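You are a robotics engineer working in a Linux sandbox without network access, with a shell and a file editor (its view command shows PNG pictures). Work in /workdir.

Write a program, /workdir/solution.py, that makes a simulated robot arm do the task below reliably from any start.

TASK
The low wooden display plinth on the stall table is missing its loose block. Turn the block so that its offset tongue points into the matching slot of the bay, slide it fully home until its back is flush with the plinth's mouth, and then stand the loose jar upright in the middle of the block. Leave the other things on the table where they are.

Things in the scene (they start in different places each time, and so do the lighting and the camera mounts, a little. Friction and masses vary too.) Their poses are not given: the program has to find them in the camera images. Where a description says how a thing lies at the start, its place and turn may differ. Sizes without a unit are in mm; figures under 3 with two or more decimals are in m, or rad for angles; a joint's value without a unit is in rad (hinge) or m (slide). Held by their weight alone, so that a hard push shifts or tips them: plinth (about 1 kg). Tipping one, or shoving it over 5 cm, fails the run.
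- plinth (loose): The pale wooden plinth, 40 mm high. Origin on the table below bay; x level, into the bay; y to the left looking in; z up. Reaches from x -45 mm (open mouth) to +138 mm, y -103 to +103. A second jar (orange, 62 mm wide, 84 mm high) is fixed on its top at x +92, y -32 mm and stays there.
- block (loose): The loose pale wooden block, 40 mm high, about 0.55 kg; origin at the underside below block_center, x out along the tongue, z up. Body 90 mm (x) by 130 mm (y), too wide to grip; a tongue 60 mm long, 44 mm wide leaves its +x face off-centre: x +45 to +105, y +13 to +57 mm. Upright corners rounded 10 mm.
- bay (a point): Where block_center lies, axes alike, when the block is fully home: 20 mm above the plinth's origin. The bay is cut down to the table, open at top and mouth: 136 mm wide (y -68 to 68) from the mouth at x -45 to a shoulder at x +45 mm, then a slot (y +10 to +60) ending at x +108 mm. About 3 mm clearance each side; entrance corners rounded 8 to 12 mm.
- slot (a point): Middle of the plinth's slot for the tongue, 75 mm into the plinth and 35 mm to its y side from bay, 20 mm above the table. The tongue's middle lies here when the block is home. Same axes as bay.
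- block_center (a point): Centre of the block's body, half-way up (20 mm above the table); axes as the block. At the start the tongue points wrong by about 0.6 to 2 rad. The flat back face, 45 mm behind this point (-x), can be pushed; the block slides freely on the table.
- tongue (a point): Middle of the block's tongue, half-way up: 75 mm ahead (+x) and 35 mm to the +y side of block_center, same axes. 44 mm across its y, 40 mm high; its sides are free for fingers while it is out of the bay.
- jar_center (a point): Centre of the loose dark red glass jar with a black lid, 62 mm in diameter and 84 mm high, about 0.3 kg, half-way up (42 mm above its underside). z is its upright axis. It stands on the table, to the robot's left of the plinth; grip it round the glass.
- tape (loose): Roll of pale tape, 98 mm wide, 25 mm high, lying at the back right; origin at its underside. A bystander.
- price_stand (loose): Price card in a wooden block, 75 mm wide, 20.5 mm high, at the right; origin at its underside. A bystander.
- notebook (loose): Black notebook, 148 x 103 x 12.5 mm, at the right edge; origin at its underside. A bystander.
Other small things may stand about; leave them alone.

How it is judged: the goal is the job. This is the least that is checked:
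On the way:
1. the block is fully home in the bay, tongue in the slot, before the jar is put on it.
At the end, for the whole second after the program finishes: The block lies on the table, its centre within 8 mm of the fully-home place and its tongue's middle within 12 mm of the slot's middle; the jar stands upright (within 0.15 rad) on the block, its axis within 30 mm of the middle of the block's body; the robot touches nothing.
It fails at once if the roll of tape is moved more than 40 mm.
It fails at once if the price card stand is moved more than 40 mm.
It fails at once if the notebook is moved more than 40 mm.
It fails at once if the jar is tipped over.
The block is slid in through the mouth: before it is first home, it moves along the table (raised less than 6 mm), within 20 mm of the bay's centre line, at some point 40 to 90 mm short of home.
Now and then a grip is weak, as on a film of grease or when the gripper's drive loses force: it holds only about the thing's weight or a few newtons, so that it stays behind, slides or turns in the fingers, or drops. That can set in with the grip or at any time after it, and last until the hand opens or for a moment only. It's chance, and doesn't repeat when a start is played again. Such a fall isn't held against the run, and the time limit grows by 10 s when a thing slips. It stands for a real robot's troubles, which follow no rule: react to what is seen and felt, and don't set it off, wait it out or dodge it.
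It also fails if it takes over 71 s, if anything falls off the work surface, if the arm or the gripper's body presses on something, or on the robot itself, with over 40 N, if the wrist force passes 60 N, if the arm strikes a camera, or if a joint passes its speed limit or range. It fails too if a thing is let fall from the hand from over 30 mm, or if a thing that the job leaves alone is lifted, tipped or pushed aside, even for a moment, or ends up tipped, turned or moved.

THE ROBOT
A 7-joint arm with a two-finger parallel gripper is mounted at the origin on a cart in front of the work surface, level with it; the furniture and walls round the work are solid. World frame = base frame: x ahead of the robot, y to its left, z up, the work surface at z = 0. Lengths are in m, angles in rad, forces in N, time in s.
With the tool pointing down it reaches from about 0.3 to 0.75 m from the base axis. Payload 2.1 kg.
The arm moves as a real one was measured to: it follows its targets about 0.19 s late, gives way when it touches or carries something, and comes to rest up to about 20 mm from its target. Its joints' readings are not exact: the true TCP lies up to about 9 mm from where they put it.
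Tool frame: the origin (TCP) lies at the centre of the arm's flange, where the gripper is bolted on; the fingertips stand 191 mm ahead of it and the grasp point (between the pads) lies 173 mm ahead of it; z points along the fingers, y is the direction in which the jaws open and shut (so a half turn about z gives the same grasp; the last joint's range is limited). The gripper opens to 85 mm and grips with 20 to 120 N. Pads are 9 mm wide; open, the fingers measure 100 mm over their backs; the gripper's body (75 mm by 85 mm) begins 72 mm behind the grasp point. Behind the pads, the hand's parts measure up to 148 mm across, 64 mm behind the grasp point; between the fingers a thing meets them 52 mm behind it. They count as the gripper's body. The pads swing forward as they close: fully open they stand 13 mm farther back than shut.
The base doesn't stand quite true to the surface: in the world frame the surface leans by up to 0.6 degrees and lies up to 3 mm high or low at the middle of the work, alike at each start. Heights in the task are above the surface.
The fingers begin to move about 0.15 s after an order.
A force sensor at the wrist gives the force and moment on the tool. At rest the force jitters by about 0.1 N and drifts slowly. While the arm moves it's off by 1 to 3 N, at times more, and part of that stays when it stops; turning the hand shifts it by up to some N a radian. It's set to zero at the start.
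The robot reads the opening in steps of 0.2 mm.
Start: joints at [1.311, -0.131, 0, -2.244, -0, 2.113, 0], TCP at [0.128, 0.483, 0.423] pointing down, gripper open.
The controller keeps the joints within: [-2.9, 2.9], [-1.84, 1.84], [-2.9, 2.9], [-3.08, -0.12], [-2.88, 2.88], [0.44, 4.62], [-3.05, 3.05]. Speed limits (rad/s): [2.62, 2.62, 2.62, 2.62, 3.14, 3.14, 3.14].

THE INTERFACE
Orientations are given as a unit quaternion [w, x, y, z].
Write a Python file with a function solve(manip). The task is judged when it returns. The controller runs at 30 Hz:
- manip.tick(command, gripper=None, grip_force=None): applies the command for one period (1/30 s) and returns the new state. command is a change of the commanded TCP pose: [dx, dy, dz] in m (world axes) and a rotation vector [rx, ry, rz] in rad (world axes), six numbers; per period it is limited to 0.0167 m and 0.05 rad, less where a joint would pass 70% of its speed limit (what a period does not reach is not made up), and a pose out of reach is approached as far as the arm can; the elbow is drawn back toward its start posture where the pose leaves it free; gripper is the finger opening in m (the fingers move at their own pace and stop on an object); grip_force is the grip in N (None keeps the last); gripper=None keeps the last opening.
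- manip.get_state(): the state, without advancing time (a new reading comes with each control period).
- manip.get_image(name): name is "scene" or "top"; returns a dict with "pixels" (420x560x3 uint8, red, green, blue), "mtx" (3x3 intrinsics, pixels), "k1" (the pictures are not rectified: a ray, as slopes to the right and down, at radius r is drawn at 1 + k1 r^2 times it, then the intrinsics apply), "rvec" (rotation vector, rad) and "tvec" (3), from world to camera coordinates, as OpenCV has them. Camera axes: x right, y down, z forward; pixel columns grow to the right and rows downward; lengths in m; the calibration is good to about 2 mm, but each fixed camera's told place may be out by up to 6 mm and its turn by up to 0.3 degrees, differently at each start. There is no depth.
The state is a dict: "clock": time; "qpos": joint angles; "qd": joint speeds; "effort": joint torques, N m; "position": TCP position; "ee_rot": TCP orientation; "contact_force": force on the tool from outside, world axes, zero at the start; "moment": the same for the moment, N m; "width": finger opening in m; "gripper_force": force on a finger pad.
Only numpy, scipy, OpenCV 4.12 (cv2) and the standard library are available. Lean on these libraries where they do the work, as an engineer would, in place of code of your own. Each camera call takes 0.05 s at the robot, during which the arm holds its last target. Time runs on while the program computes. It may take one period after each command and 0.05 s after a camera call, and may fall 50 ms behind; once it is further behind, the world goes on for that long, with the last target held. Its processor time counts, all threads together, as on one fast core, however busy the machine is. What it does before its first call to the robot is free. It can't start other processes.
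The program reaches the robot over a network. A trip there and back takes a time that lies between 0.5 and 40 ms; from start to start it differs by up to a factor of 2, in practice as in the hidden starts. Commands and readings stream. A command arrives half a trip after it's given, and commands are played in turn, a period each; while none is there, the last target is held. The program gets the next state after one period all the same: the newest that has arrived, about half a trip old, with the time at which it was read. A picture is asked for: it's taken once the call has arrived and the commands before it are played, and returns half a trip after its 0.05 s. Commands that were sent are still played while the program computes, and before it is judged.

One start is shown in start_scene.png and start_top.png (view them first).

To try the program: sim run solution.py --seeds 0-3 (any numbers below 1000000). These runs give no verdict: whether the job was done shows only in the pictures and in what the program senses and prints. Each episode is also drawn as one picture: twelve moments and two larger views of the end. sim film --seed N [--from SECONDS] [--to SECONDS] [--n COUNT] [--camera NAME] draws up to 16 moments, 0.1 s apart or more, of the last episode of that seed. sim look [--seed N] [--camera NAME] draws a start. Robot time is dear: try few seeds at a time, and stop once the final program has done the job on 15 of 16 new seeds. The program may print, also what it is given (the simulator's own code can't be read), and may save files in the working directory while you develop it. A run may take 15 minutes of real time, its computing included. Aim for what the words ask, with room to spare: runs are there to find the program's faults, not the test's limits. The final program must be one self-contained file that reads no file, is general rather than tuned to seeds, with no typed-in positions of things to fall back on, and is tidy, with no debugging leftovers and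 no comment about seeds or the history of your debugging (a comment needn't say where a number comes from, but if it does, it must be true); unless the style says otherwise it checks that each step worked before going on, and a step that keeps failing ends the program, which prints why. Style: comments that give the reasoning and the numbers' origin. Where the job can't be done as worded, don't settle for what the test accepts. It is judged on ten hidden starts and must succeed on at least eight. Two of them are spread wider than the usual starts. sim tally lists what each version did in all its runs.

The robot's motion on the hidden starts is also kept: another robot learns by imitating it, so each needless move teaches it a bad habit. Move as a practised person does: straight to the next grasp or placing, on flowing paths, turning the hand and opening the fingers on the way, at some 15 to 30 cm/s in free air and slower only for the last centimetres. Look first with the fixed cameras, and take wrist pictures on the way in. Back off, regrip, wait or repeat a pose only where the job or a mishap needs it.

View /workdir/start_scene.png

View /workdir/start_top.png

```bash
cd /workdir; ls -la; sim --help; sim run --help; sim look --help; sim film --help; nproc; python3 -V
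```

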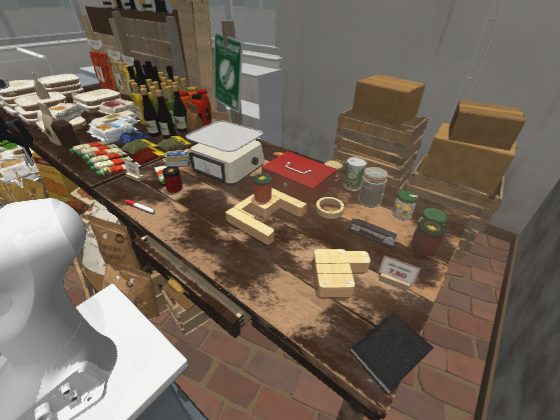

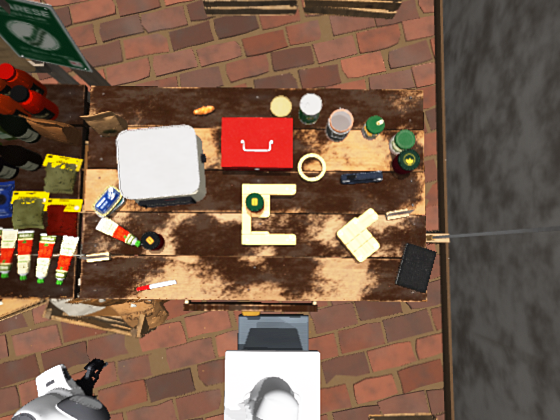

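```text
total 724
drwxr-xr-x  3 agent agent   4096 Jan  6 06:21 .
drwxr-xr-x 23 root  root    4096 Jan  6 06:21 ..
drwxr-xr-x  2 agent agent   4096 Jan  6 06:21 pics
-rw-r--r--  1 agent agent 375442 Jan  1  1970 start_scene.png
-rw-r--r--  1 agent agent 351523 Jan  1  1970 start_top.png
usage: sim [-h] {run,look,film,tally} ...

positional arguments:
  {run,look,film,tally}

options:
  -h, --help            show this help message and exit
usage: sim run [-h] [--seeds SEEDS] [--film] program

positional arguments:
  program

options:
  -h, --help     show this help message and exit
  --seeds SEEDS
  --film
usage: sim look [-h] [--seed SEED] [--camera CAMERA]

options:
  -h, --help       show this help message and exit
  --seed SEED
  --camera CAMERA
usage: sim film [-h] [--seed SEED] [--from START] [--to STOP] [--n N]
                [--camera CAMERA]

options:
  -h, --help       show this help message and exit
  --seed SEED
  --from START
  --to STOP
  --n N
  --camera CAMERA
4
Python 3.13.15
```

```bash
cd /workdir; mkdir -p data; cat > probe.py <<'E'
import pickle,time,os,numpy as np
def solve(manip):
    d={'s':manip.get_state()}
    for n in ('top','scene'):
        d[n]=manip.get_image(n)
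    d['top2']=manip.get_image('top')
    k=len(os.listdir('data'))
    pickle.dump(d,open('data/p%03d.pkl'%time_id(),'wb'))
    print(d['s'])
    for n in ('top','scene'): print({k:v for k,v in d[n].items() if k!='pixels'})
def time_id():
    return len(os.listdir('data'))
E
time sim run probe.py --seeds 0-1; ls data pics; sim look --seed 2; sim look --seed 2 --camera top
```

```text
seed 0: ran (1.56 s)
  peaks (forces smoothed over 0.04 s; joint_speed as a share of its limit): {'wrist_N': 0.04, 'joint_speed': 0.0}
  printed:
    {'clock': 0.0, 'qpos': array([ 1.31096968e+00, -1.28348158e-01,  5.85815603e-05, -2.24482621e+00,
           -4.60557619e-08,  2.11258578e+00,  5.77623292e-05]), 'qd': array([-9.91063712e-04, -5.14958871e-04, -6.08677054e-04,  1.21612071e-04,
            5.65854417e-04,  1.28238657e-03, -2.91533339e-05]), 'effort': array([-7.15319387e-02, -2.67112996e+01, -1.94759093e-01,  2.35718190e+01,
            6.85451845e-01,  2.51861787e+00, -1.57985826e-02]), 'position': array([0.12842988, 0.48323271, 0.42081523]), 'ee_rot': array([ 0.00118933,  0.79275088,  0.60954266, -0.00154044]), 'contact_force': array([0., 0., 0.]), 'moment': array([-0.00192328, -0.00124405, -0.00289292]), 'gripper_force': 0.0, 'width': 0.085466}
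    {'mtx': array([[420.47850217,   0.        , 277.03157001],
           [  0.        , 420.47850217, 213.18744077],
           [  0.        ,   0.        ,   1.        ]]), 'k1': 0.02610958779229015, 'rvec': array([ 2.17648588, -2.16966012,  0.12066174]), 'tvec': array([-0.00725985,  0.64389769,  1.41162947])}
    {'mtx': array([[282.63367813,   0.        , 281.16111191],
           [  0.        , 282.63367813, 208.50233022],
           [  0.        ,   0.        ,   1.        ]]), 'k1': -0.0020172868616213156, 'rvec': array([ 2.02733773, -1.0150525 ,  0.47037388]), 'tvec': array([-0.40157556,  0.33444572,  0.57693657])}
seed 1: ran (1.52 s)
  peaks (forces smoothed over 0.04 s; joint_speed as a share of its limit): {'wrist_N': 0.04, 'joint_speed': 0.0}
  printed:
    {'clock': 0.0, 'qpos': array([ 1.31100670e+00, -1.28314229e-01,  6.95091700e-06, -2.24486306e+00,
            1.04122397e-05,  2.11268370e+00, -1.54146051e-05]), 'qd': array([-0.00086401, -0.00019229,  0.00104898,  0.00087325,  0.00067492,
            0.00062288,  0.00021977]), 'effort': array([-7.08578695e-02, -2.67062839e+01, -1.92347856e-01,  2.35777897e+01,
            6.89919781e-01,  2.52054426e+00, -1.58771152e-02]), 'position': array([0.12843805, 0.48323549, 0.42078995]), 'ee_rot': array([ 0.00117482,  0.79273457,  0.60956392, -0.00153447]), 'contact_force': array([0., 0., 0.]), 'moment': array([ 0.00285476, -0.00653157,  0.00193243]), 'gripper_force': 0.0, 'width': 0.085466}
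    {'mtx': array([[420.47850217,   0.        , 277.03157001],
           [  0.        , 420.47850217, 213.18744077],
           [  0.        ,   0.        ,   1.        ]]), 'k1': 0.02610958779229015, 'rvec': array([ 2.16605299, -2.20708732,  0.10041468]), 'tvec': array([-0.01086534,  0.61129864,  1.42138608])}
    {'mtx': array([[282.63367813,   0.        , 281.16111191],
           [  0.        , 282.63367813, 208.50233022],
           [  0.        ,   0.        ,   1.        ]]), 'k1': -0.0020172868616213156, 'rvec': array([ 2.0344335 , -0.9920024 ,  0.49350715]), 'tvec': array([-0.4089332 ,  0.34550473,  0.55388938])}
2 run
data:
p000.pkl
p001.pkl

pics:
picture: /workdir/pics/look_1.png
picture: /workdir/pics/look_2.png

real	0m16.811s
user	0m0.063s
sys	0m0.020s
```

```bash
cd /workdir; cat > probe.py <<'E'
import pickle,time,os,numpy as np
def solve(manip):
    d={'s':manip.get_state()}
    for n in ('top','scene'):
        d[n]=manip.get_image(n)
    d['top2']=manip.get_image('top')
    pickle.dump(d,open('data/p%03d.pkl'%len(os.listdir('data')),'wb'))
E
time sim run probe.py --seeds 2-11 | tail -3; ls . data pics; python3 -c "import cv2,scipy,matplotlib"; which gcc
```

View /workdir/pics/look_1.png

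```text
seed 11: ran (1.53 s)
  peaks (forces smoothed over 0.04 s; joint_speed as a share of its limit): {'wrist_N': 0.04, 'joint_speed': 0.0}
10 run
.:
data
pics
probe.py
start_scene.png
start_top.png

data:
p000.pkl
p001.pkl
p002.pkl
p003.pkl
p004.pkl
p005.pkl
p006.pkl
p007.pkl
p008.pkl
p009.pkl
p010.pkl
p011.pkl

pics:
look_1.png
look_2.png

real	0m52.010s
user	0m0.052s
sys	0m0.021s
Traceback (most recent call last):
  File "<string>", line 1, in <module>
    import cv2,scipy,matplotlib
ModuleNotFoundError: No module named 'matplotlib'
which: no gcc in (/usr/local/sbin:/usr/local/bin:/usr/sbin:/usr/bin:/sbin:/bin)
```

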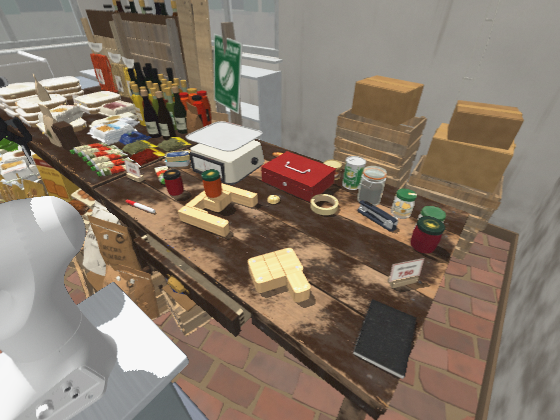

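```bash
cd /workdir; cat > util.py <<'E'
import pickle,numpy as np,cv2,glob
def load(i): return pickle.load(open('data/p%03d.pkl'%i,'rb'))
def proj(im,P):
    P=np.asarray(P,float); R=cv2.Rodrigues(np.asarray(im['rvec']))[0]
    c=P@R.T+im['tvec']; s=c[...,:2]/c[...,2:]
    s=s*(1+im['k1']*(s**2).sum(-1,keepdims=True)); K=im['mtx']
    return s*[K[0,0],K[1,1]]+K[:2,2]
def ortho(im,z,res=0.0015,x=(0.25,0.85),y=(-0.55,0.55)):
    X,Y=np.meshgrid(np.arange(x[1],x[0],-res),np.arange(y[1],y[0],-res),indexing='ij')
    uv=proj(im,np.stack([X,Y,X*0+z],-1)).astype(np.float32)
    return cv2.remap(im['pixels'],uv[...,0],uv[...,1],cv2.INTER_CUBIC)
E
python3 -c "
from util import *
ims=[ortho(load(i)['top'],.04,.00175) for i in range(12)]
cv2.imwrite('pics/a.png',np.vstack([np.hstack(ims[i:i+3]) for i in range(0,12,3)])[...,::-1])
ims=[cv2.resize(load(i)['scene']['pixels'][130:340,130:450],None,fx=2,fy=2,interpolation=cv2.INTER_CUBIC) for i in range(12)]
cv2.imwrite('pics/b.png',np.vstack([np.hstack(ims[i:i+3]) for i in range(0,12,3)])[...,::-1])
for n in ('top','scene'):
  im=load(0)[n];R=cv2.Rodrigues(im['rvec'])[0];print(-R.T@im['tvec'])
d=load(0);print((d['top']['pixels'].astype(float)-d['top2']['pixels']).std())
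"
```

View /workdir/pics/a.png

View /workdir/pics/b.png

```text
[0.4965479  0.00718334 1.46994669]
[ 0.05159528 -0.48493072  0.60675596]
0.8919282153966717
```

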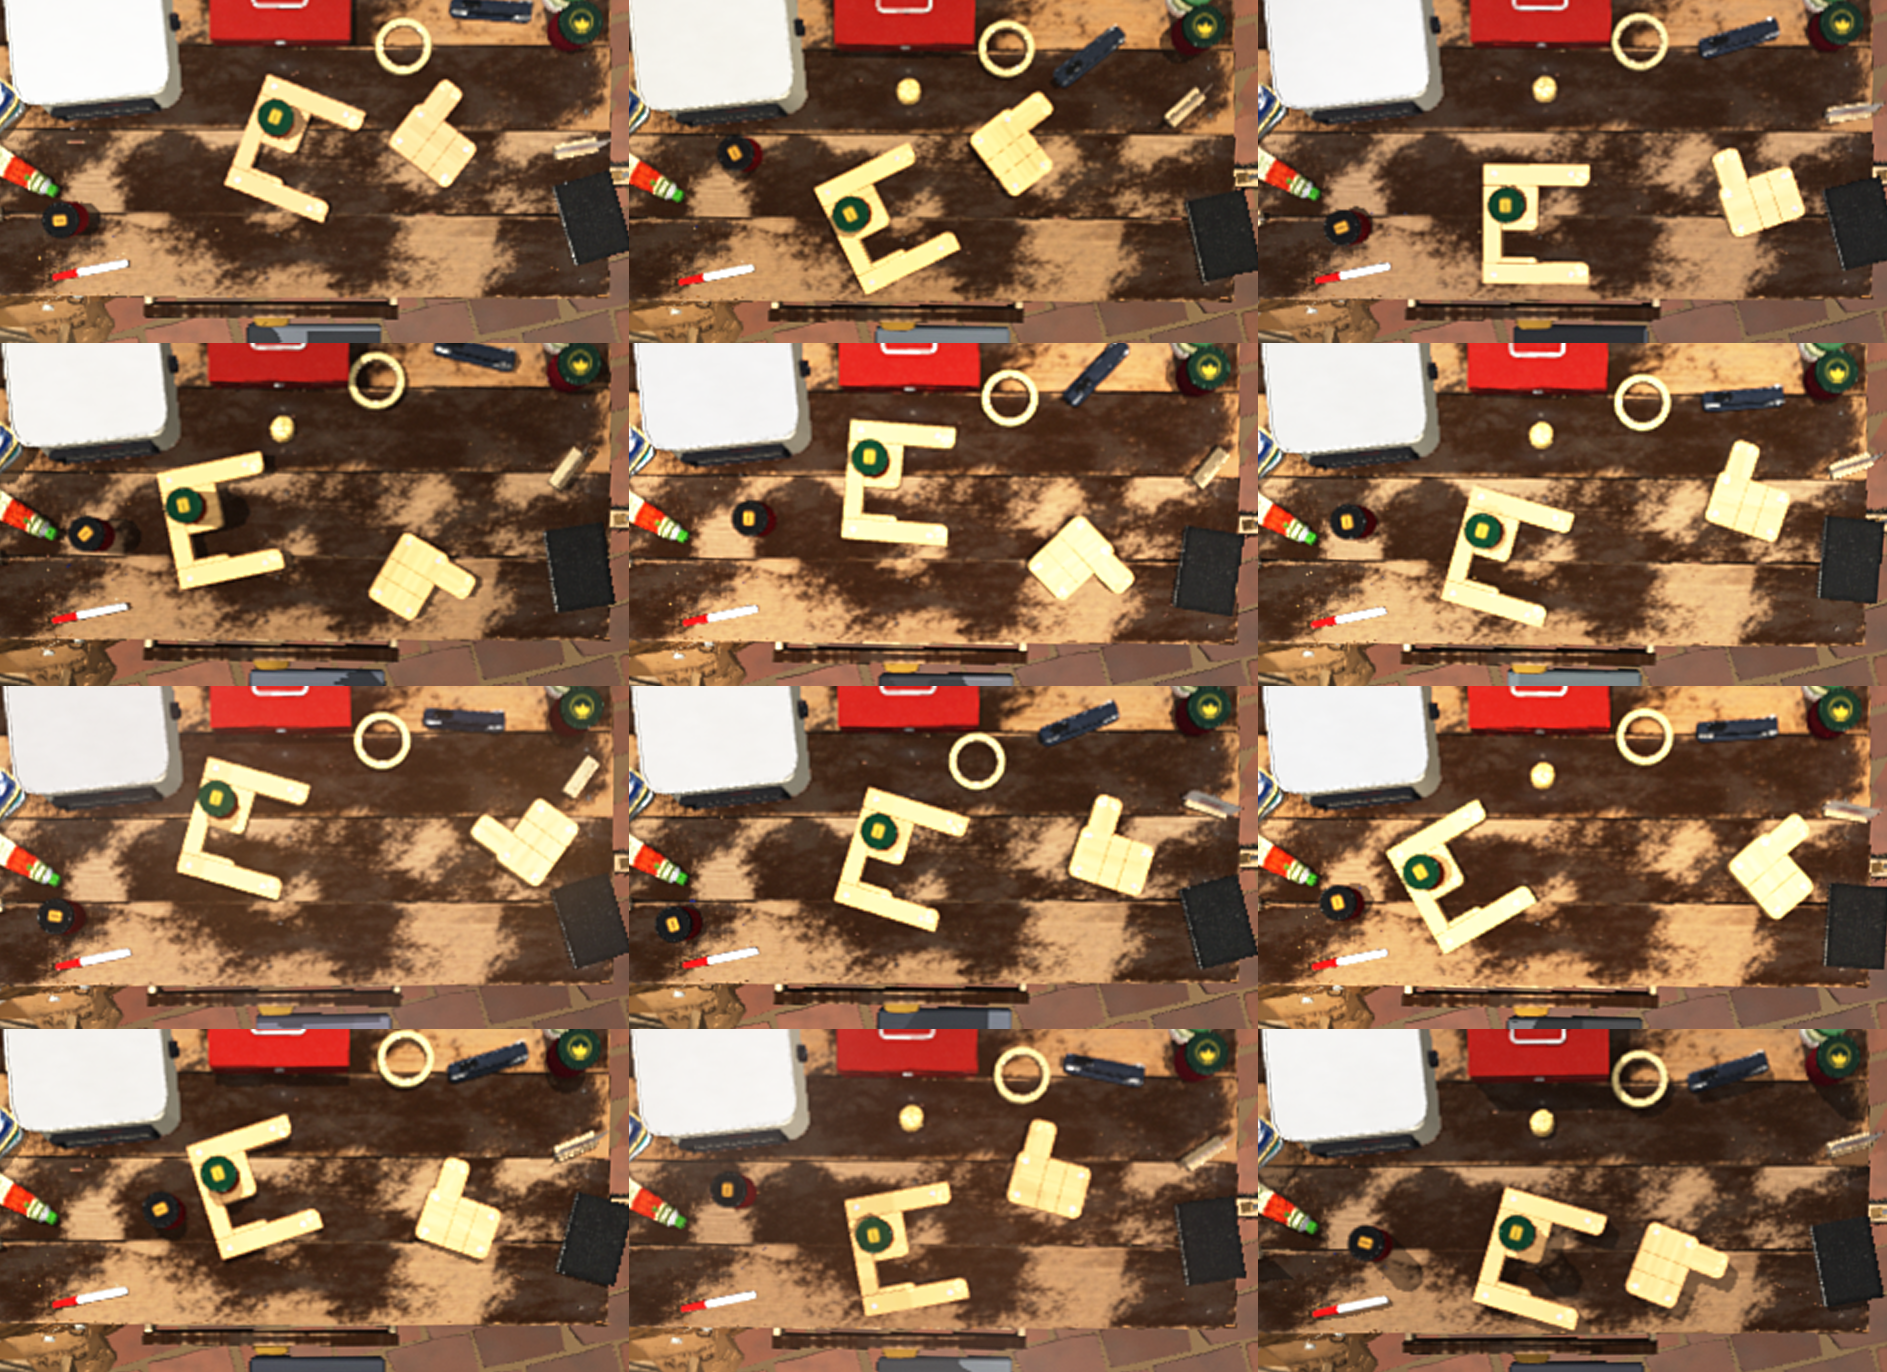

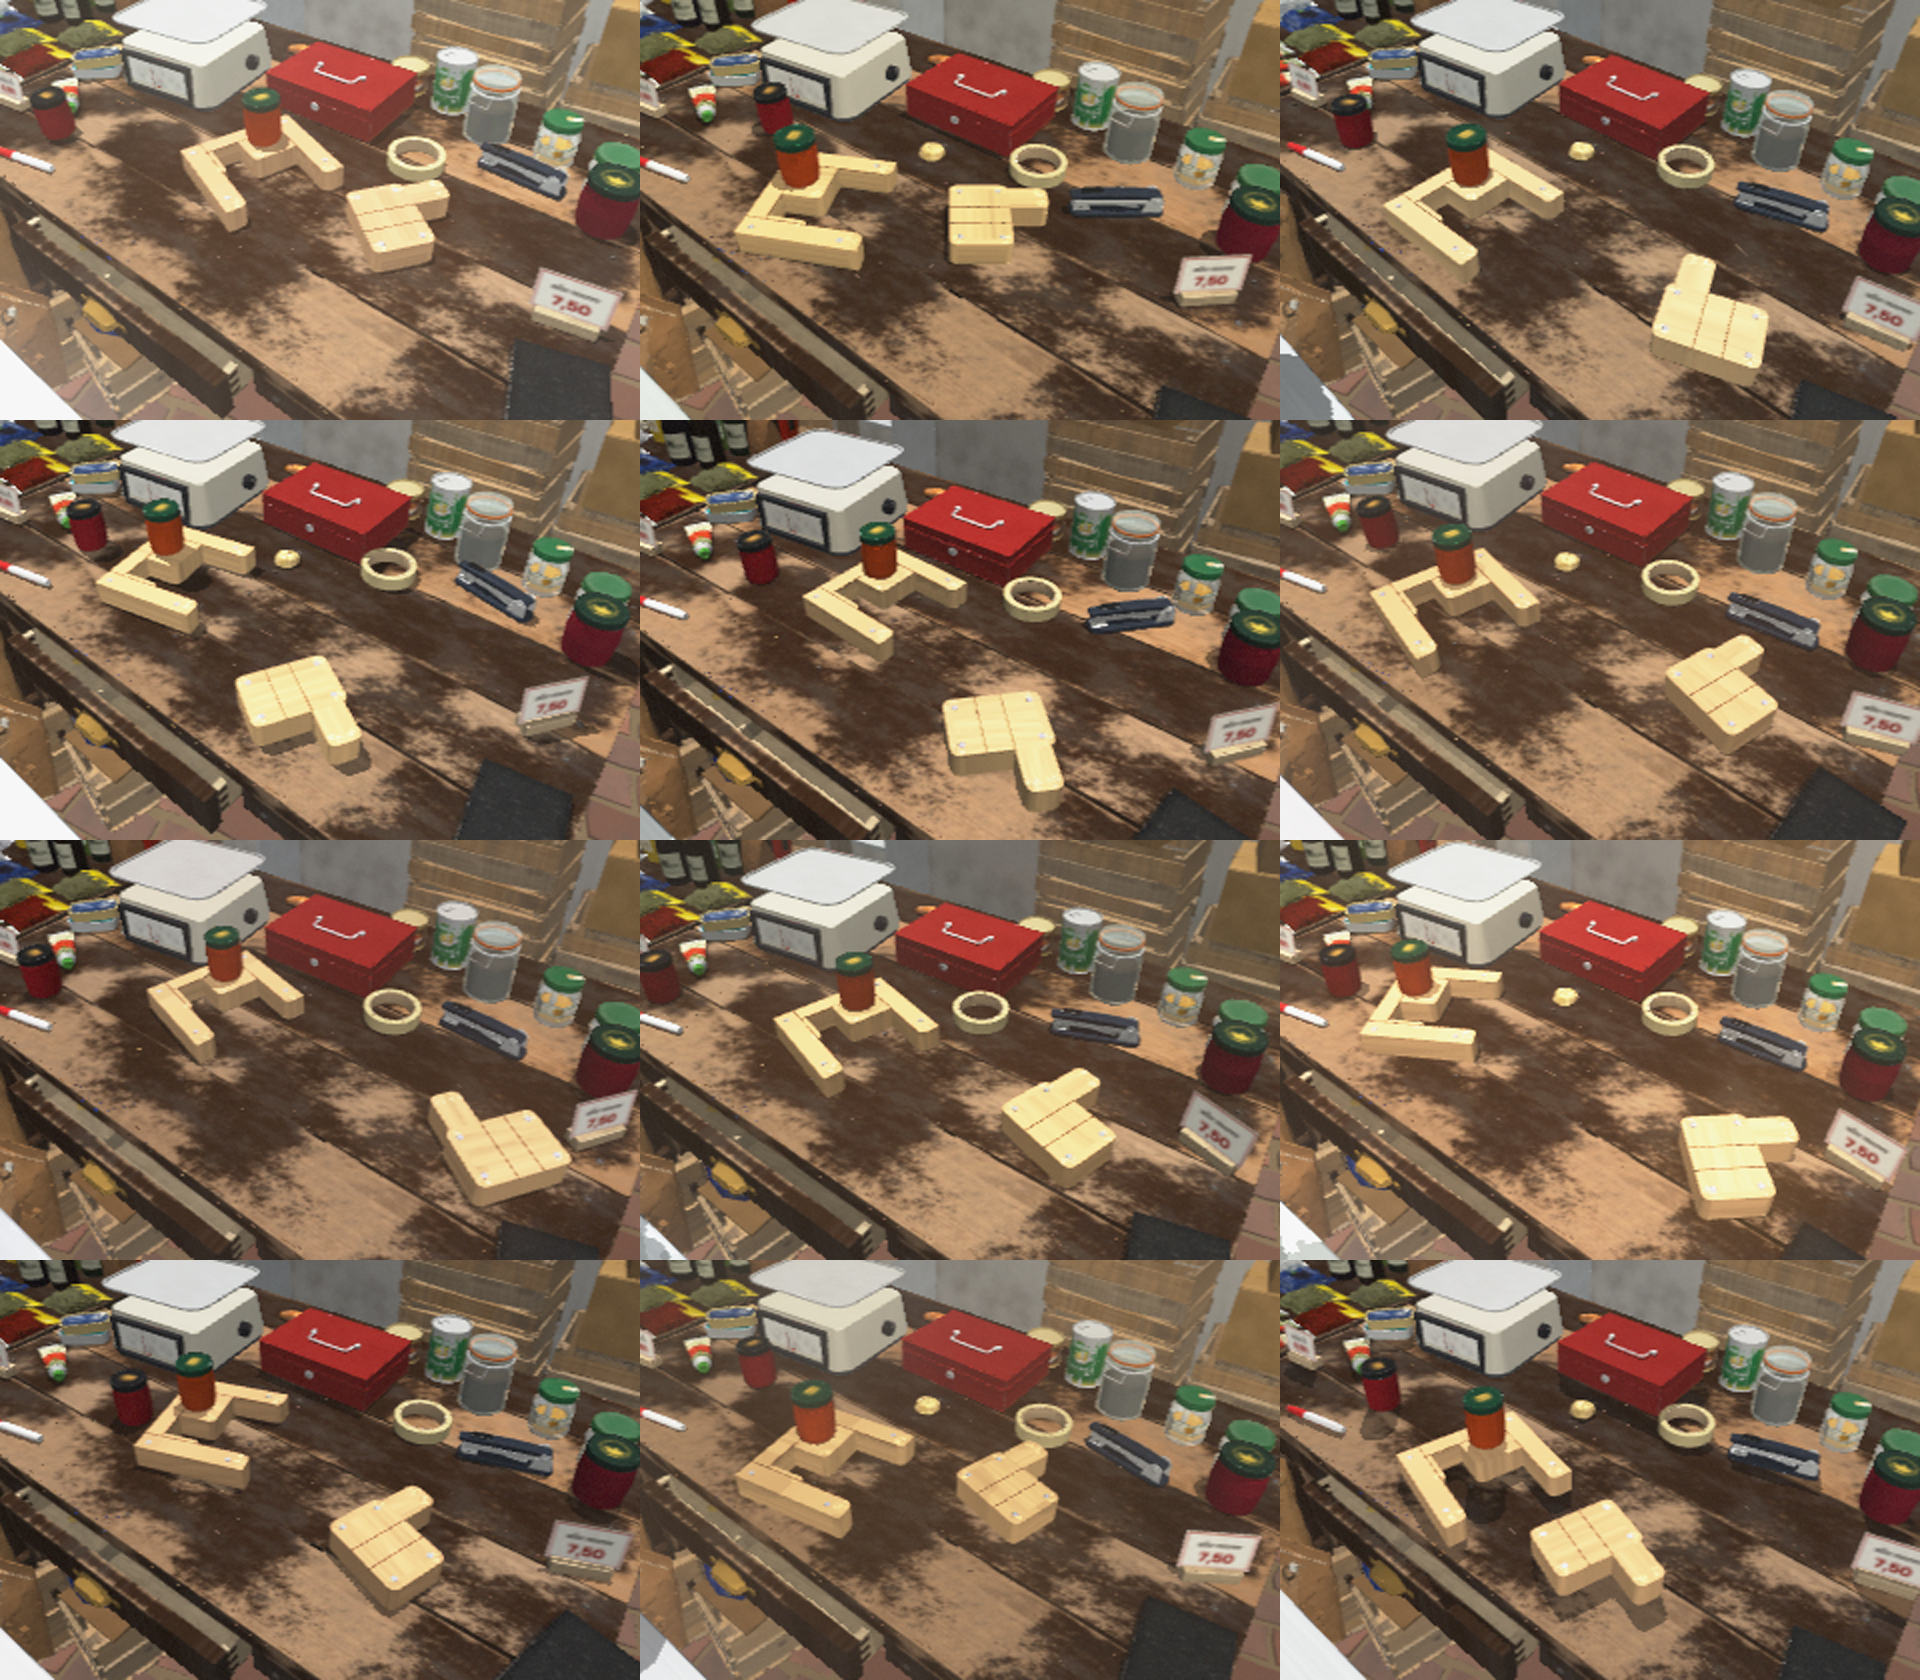

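```bash
cd /workdir; python3 -c "
from util import *
z=lambda a:cv2.resize(a,None,fx=6,fy=6,interpolation=cv2.INTER_NEAREST)
a=z(load(10)['top']['pixels'][150:290,120:430]); b=z(load(9)['scene']['pixels'][150:310,110:420])
cv2.imwrite('pics/a.png',np.vstack([a,b])[...,::-1])
"
mkdir -p log; cat > probe2.py <<'E'
import pickle,os,numpy as np
from scipy.spatial.transform import Rotation as Ro
def solve(m):
    s=m.get_state(); p=np.array([0.128,0.483,0.423]); yaw=1.311
    L=[];I=[]
    def go(q,y,T,g=None,hold=30):
        nonlocal p,yaw
        p0,y0=p.copy(),yaw; n=int(T*30)
        for i in range(1,n+hold+1):
            u=min(i/n,1);u=u**3*(10-15*u+6*u*u)
            pn=p0+(np.array(q)-p0)*u; yn=y0+(y-y0)*u
            s=m.tick(np.r_[pn-p,0,0,yn-yaw],g); p,yaw=pn,yn
            L.append((p.copy(),yaw,s))
        I.append((len(L),m.get_image('top'),m.get_image('scene')))
    go([.5,-.2,.36],0,3.)
    go([.5,-.2,.29],0,.8,0.044)
    go([.52,-.2,.29],0,.5,0.0)
    go([.52,-.195,.29],0,.3,0.085)
    go([.52,-.1,.29],1.57,2.,0.044)
    go([.52,-.1,.36],1.57,.8,0.085)
    go([.48,.4,.36],1.57,2.5)
    go([.48,.4,.31],1.57,.8)
    pickle.dump((L,I),open('log/m%d.pkl'%len(os.listdir('log')),'wb'))
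E
sim run probe2.py --seeds 2-3
```

View /workdir/pics/a.png

```text
seed 2: ran (21.27 s)
  peaks (forces smoothed over 0.04 s; joint_speed as a share of its limit): {'wrist_N': 1.06, 'joint_speed': 0.4}
seed 3: ran (21.25 s)
  peaks (forces smoothed over 0.04 s; joint_speed as a share of its limit): {'wrist_N': 1.06, 'joint_speed': 0.4}
seed 2 drawn, picture: /workdir/pics/film_14_2.png
seed 3 drawn, picture: /workdir/pics/film_14_3.png
2 run
```

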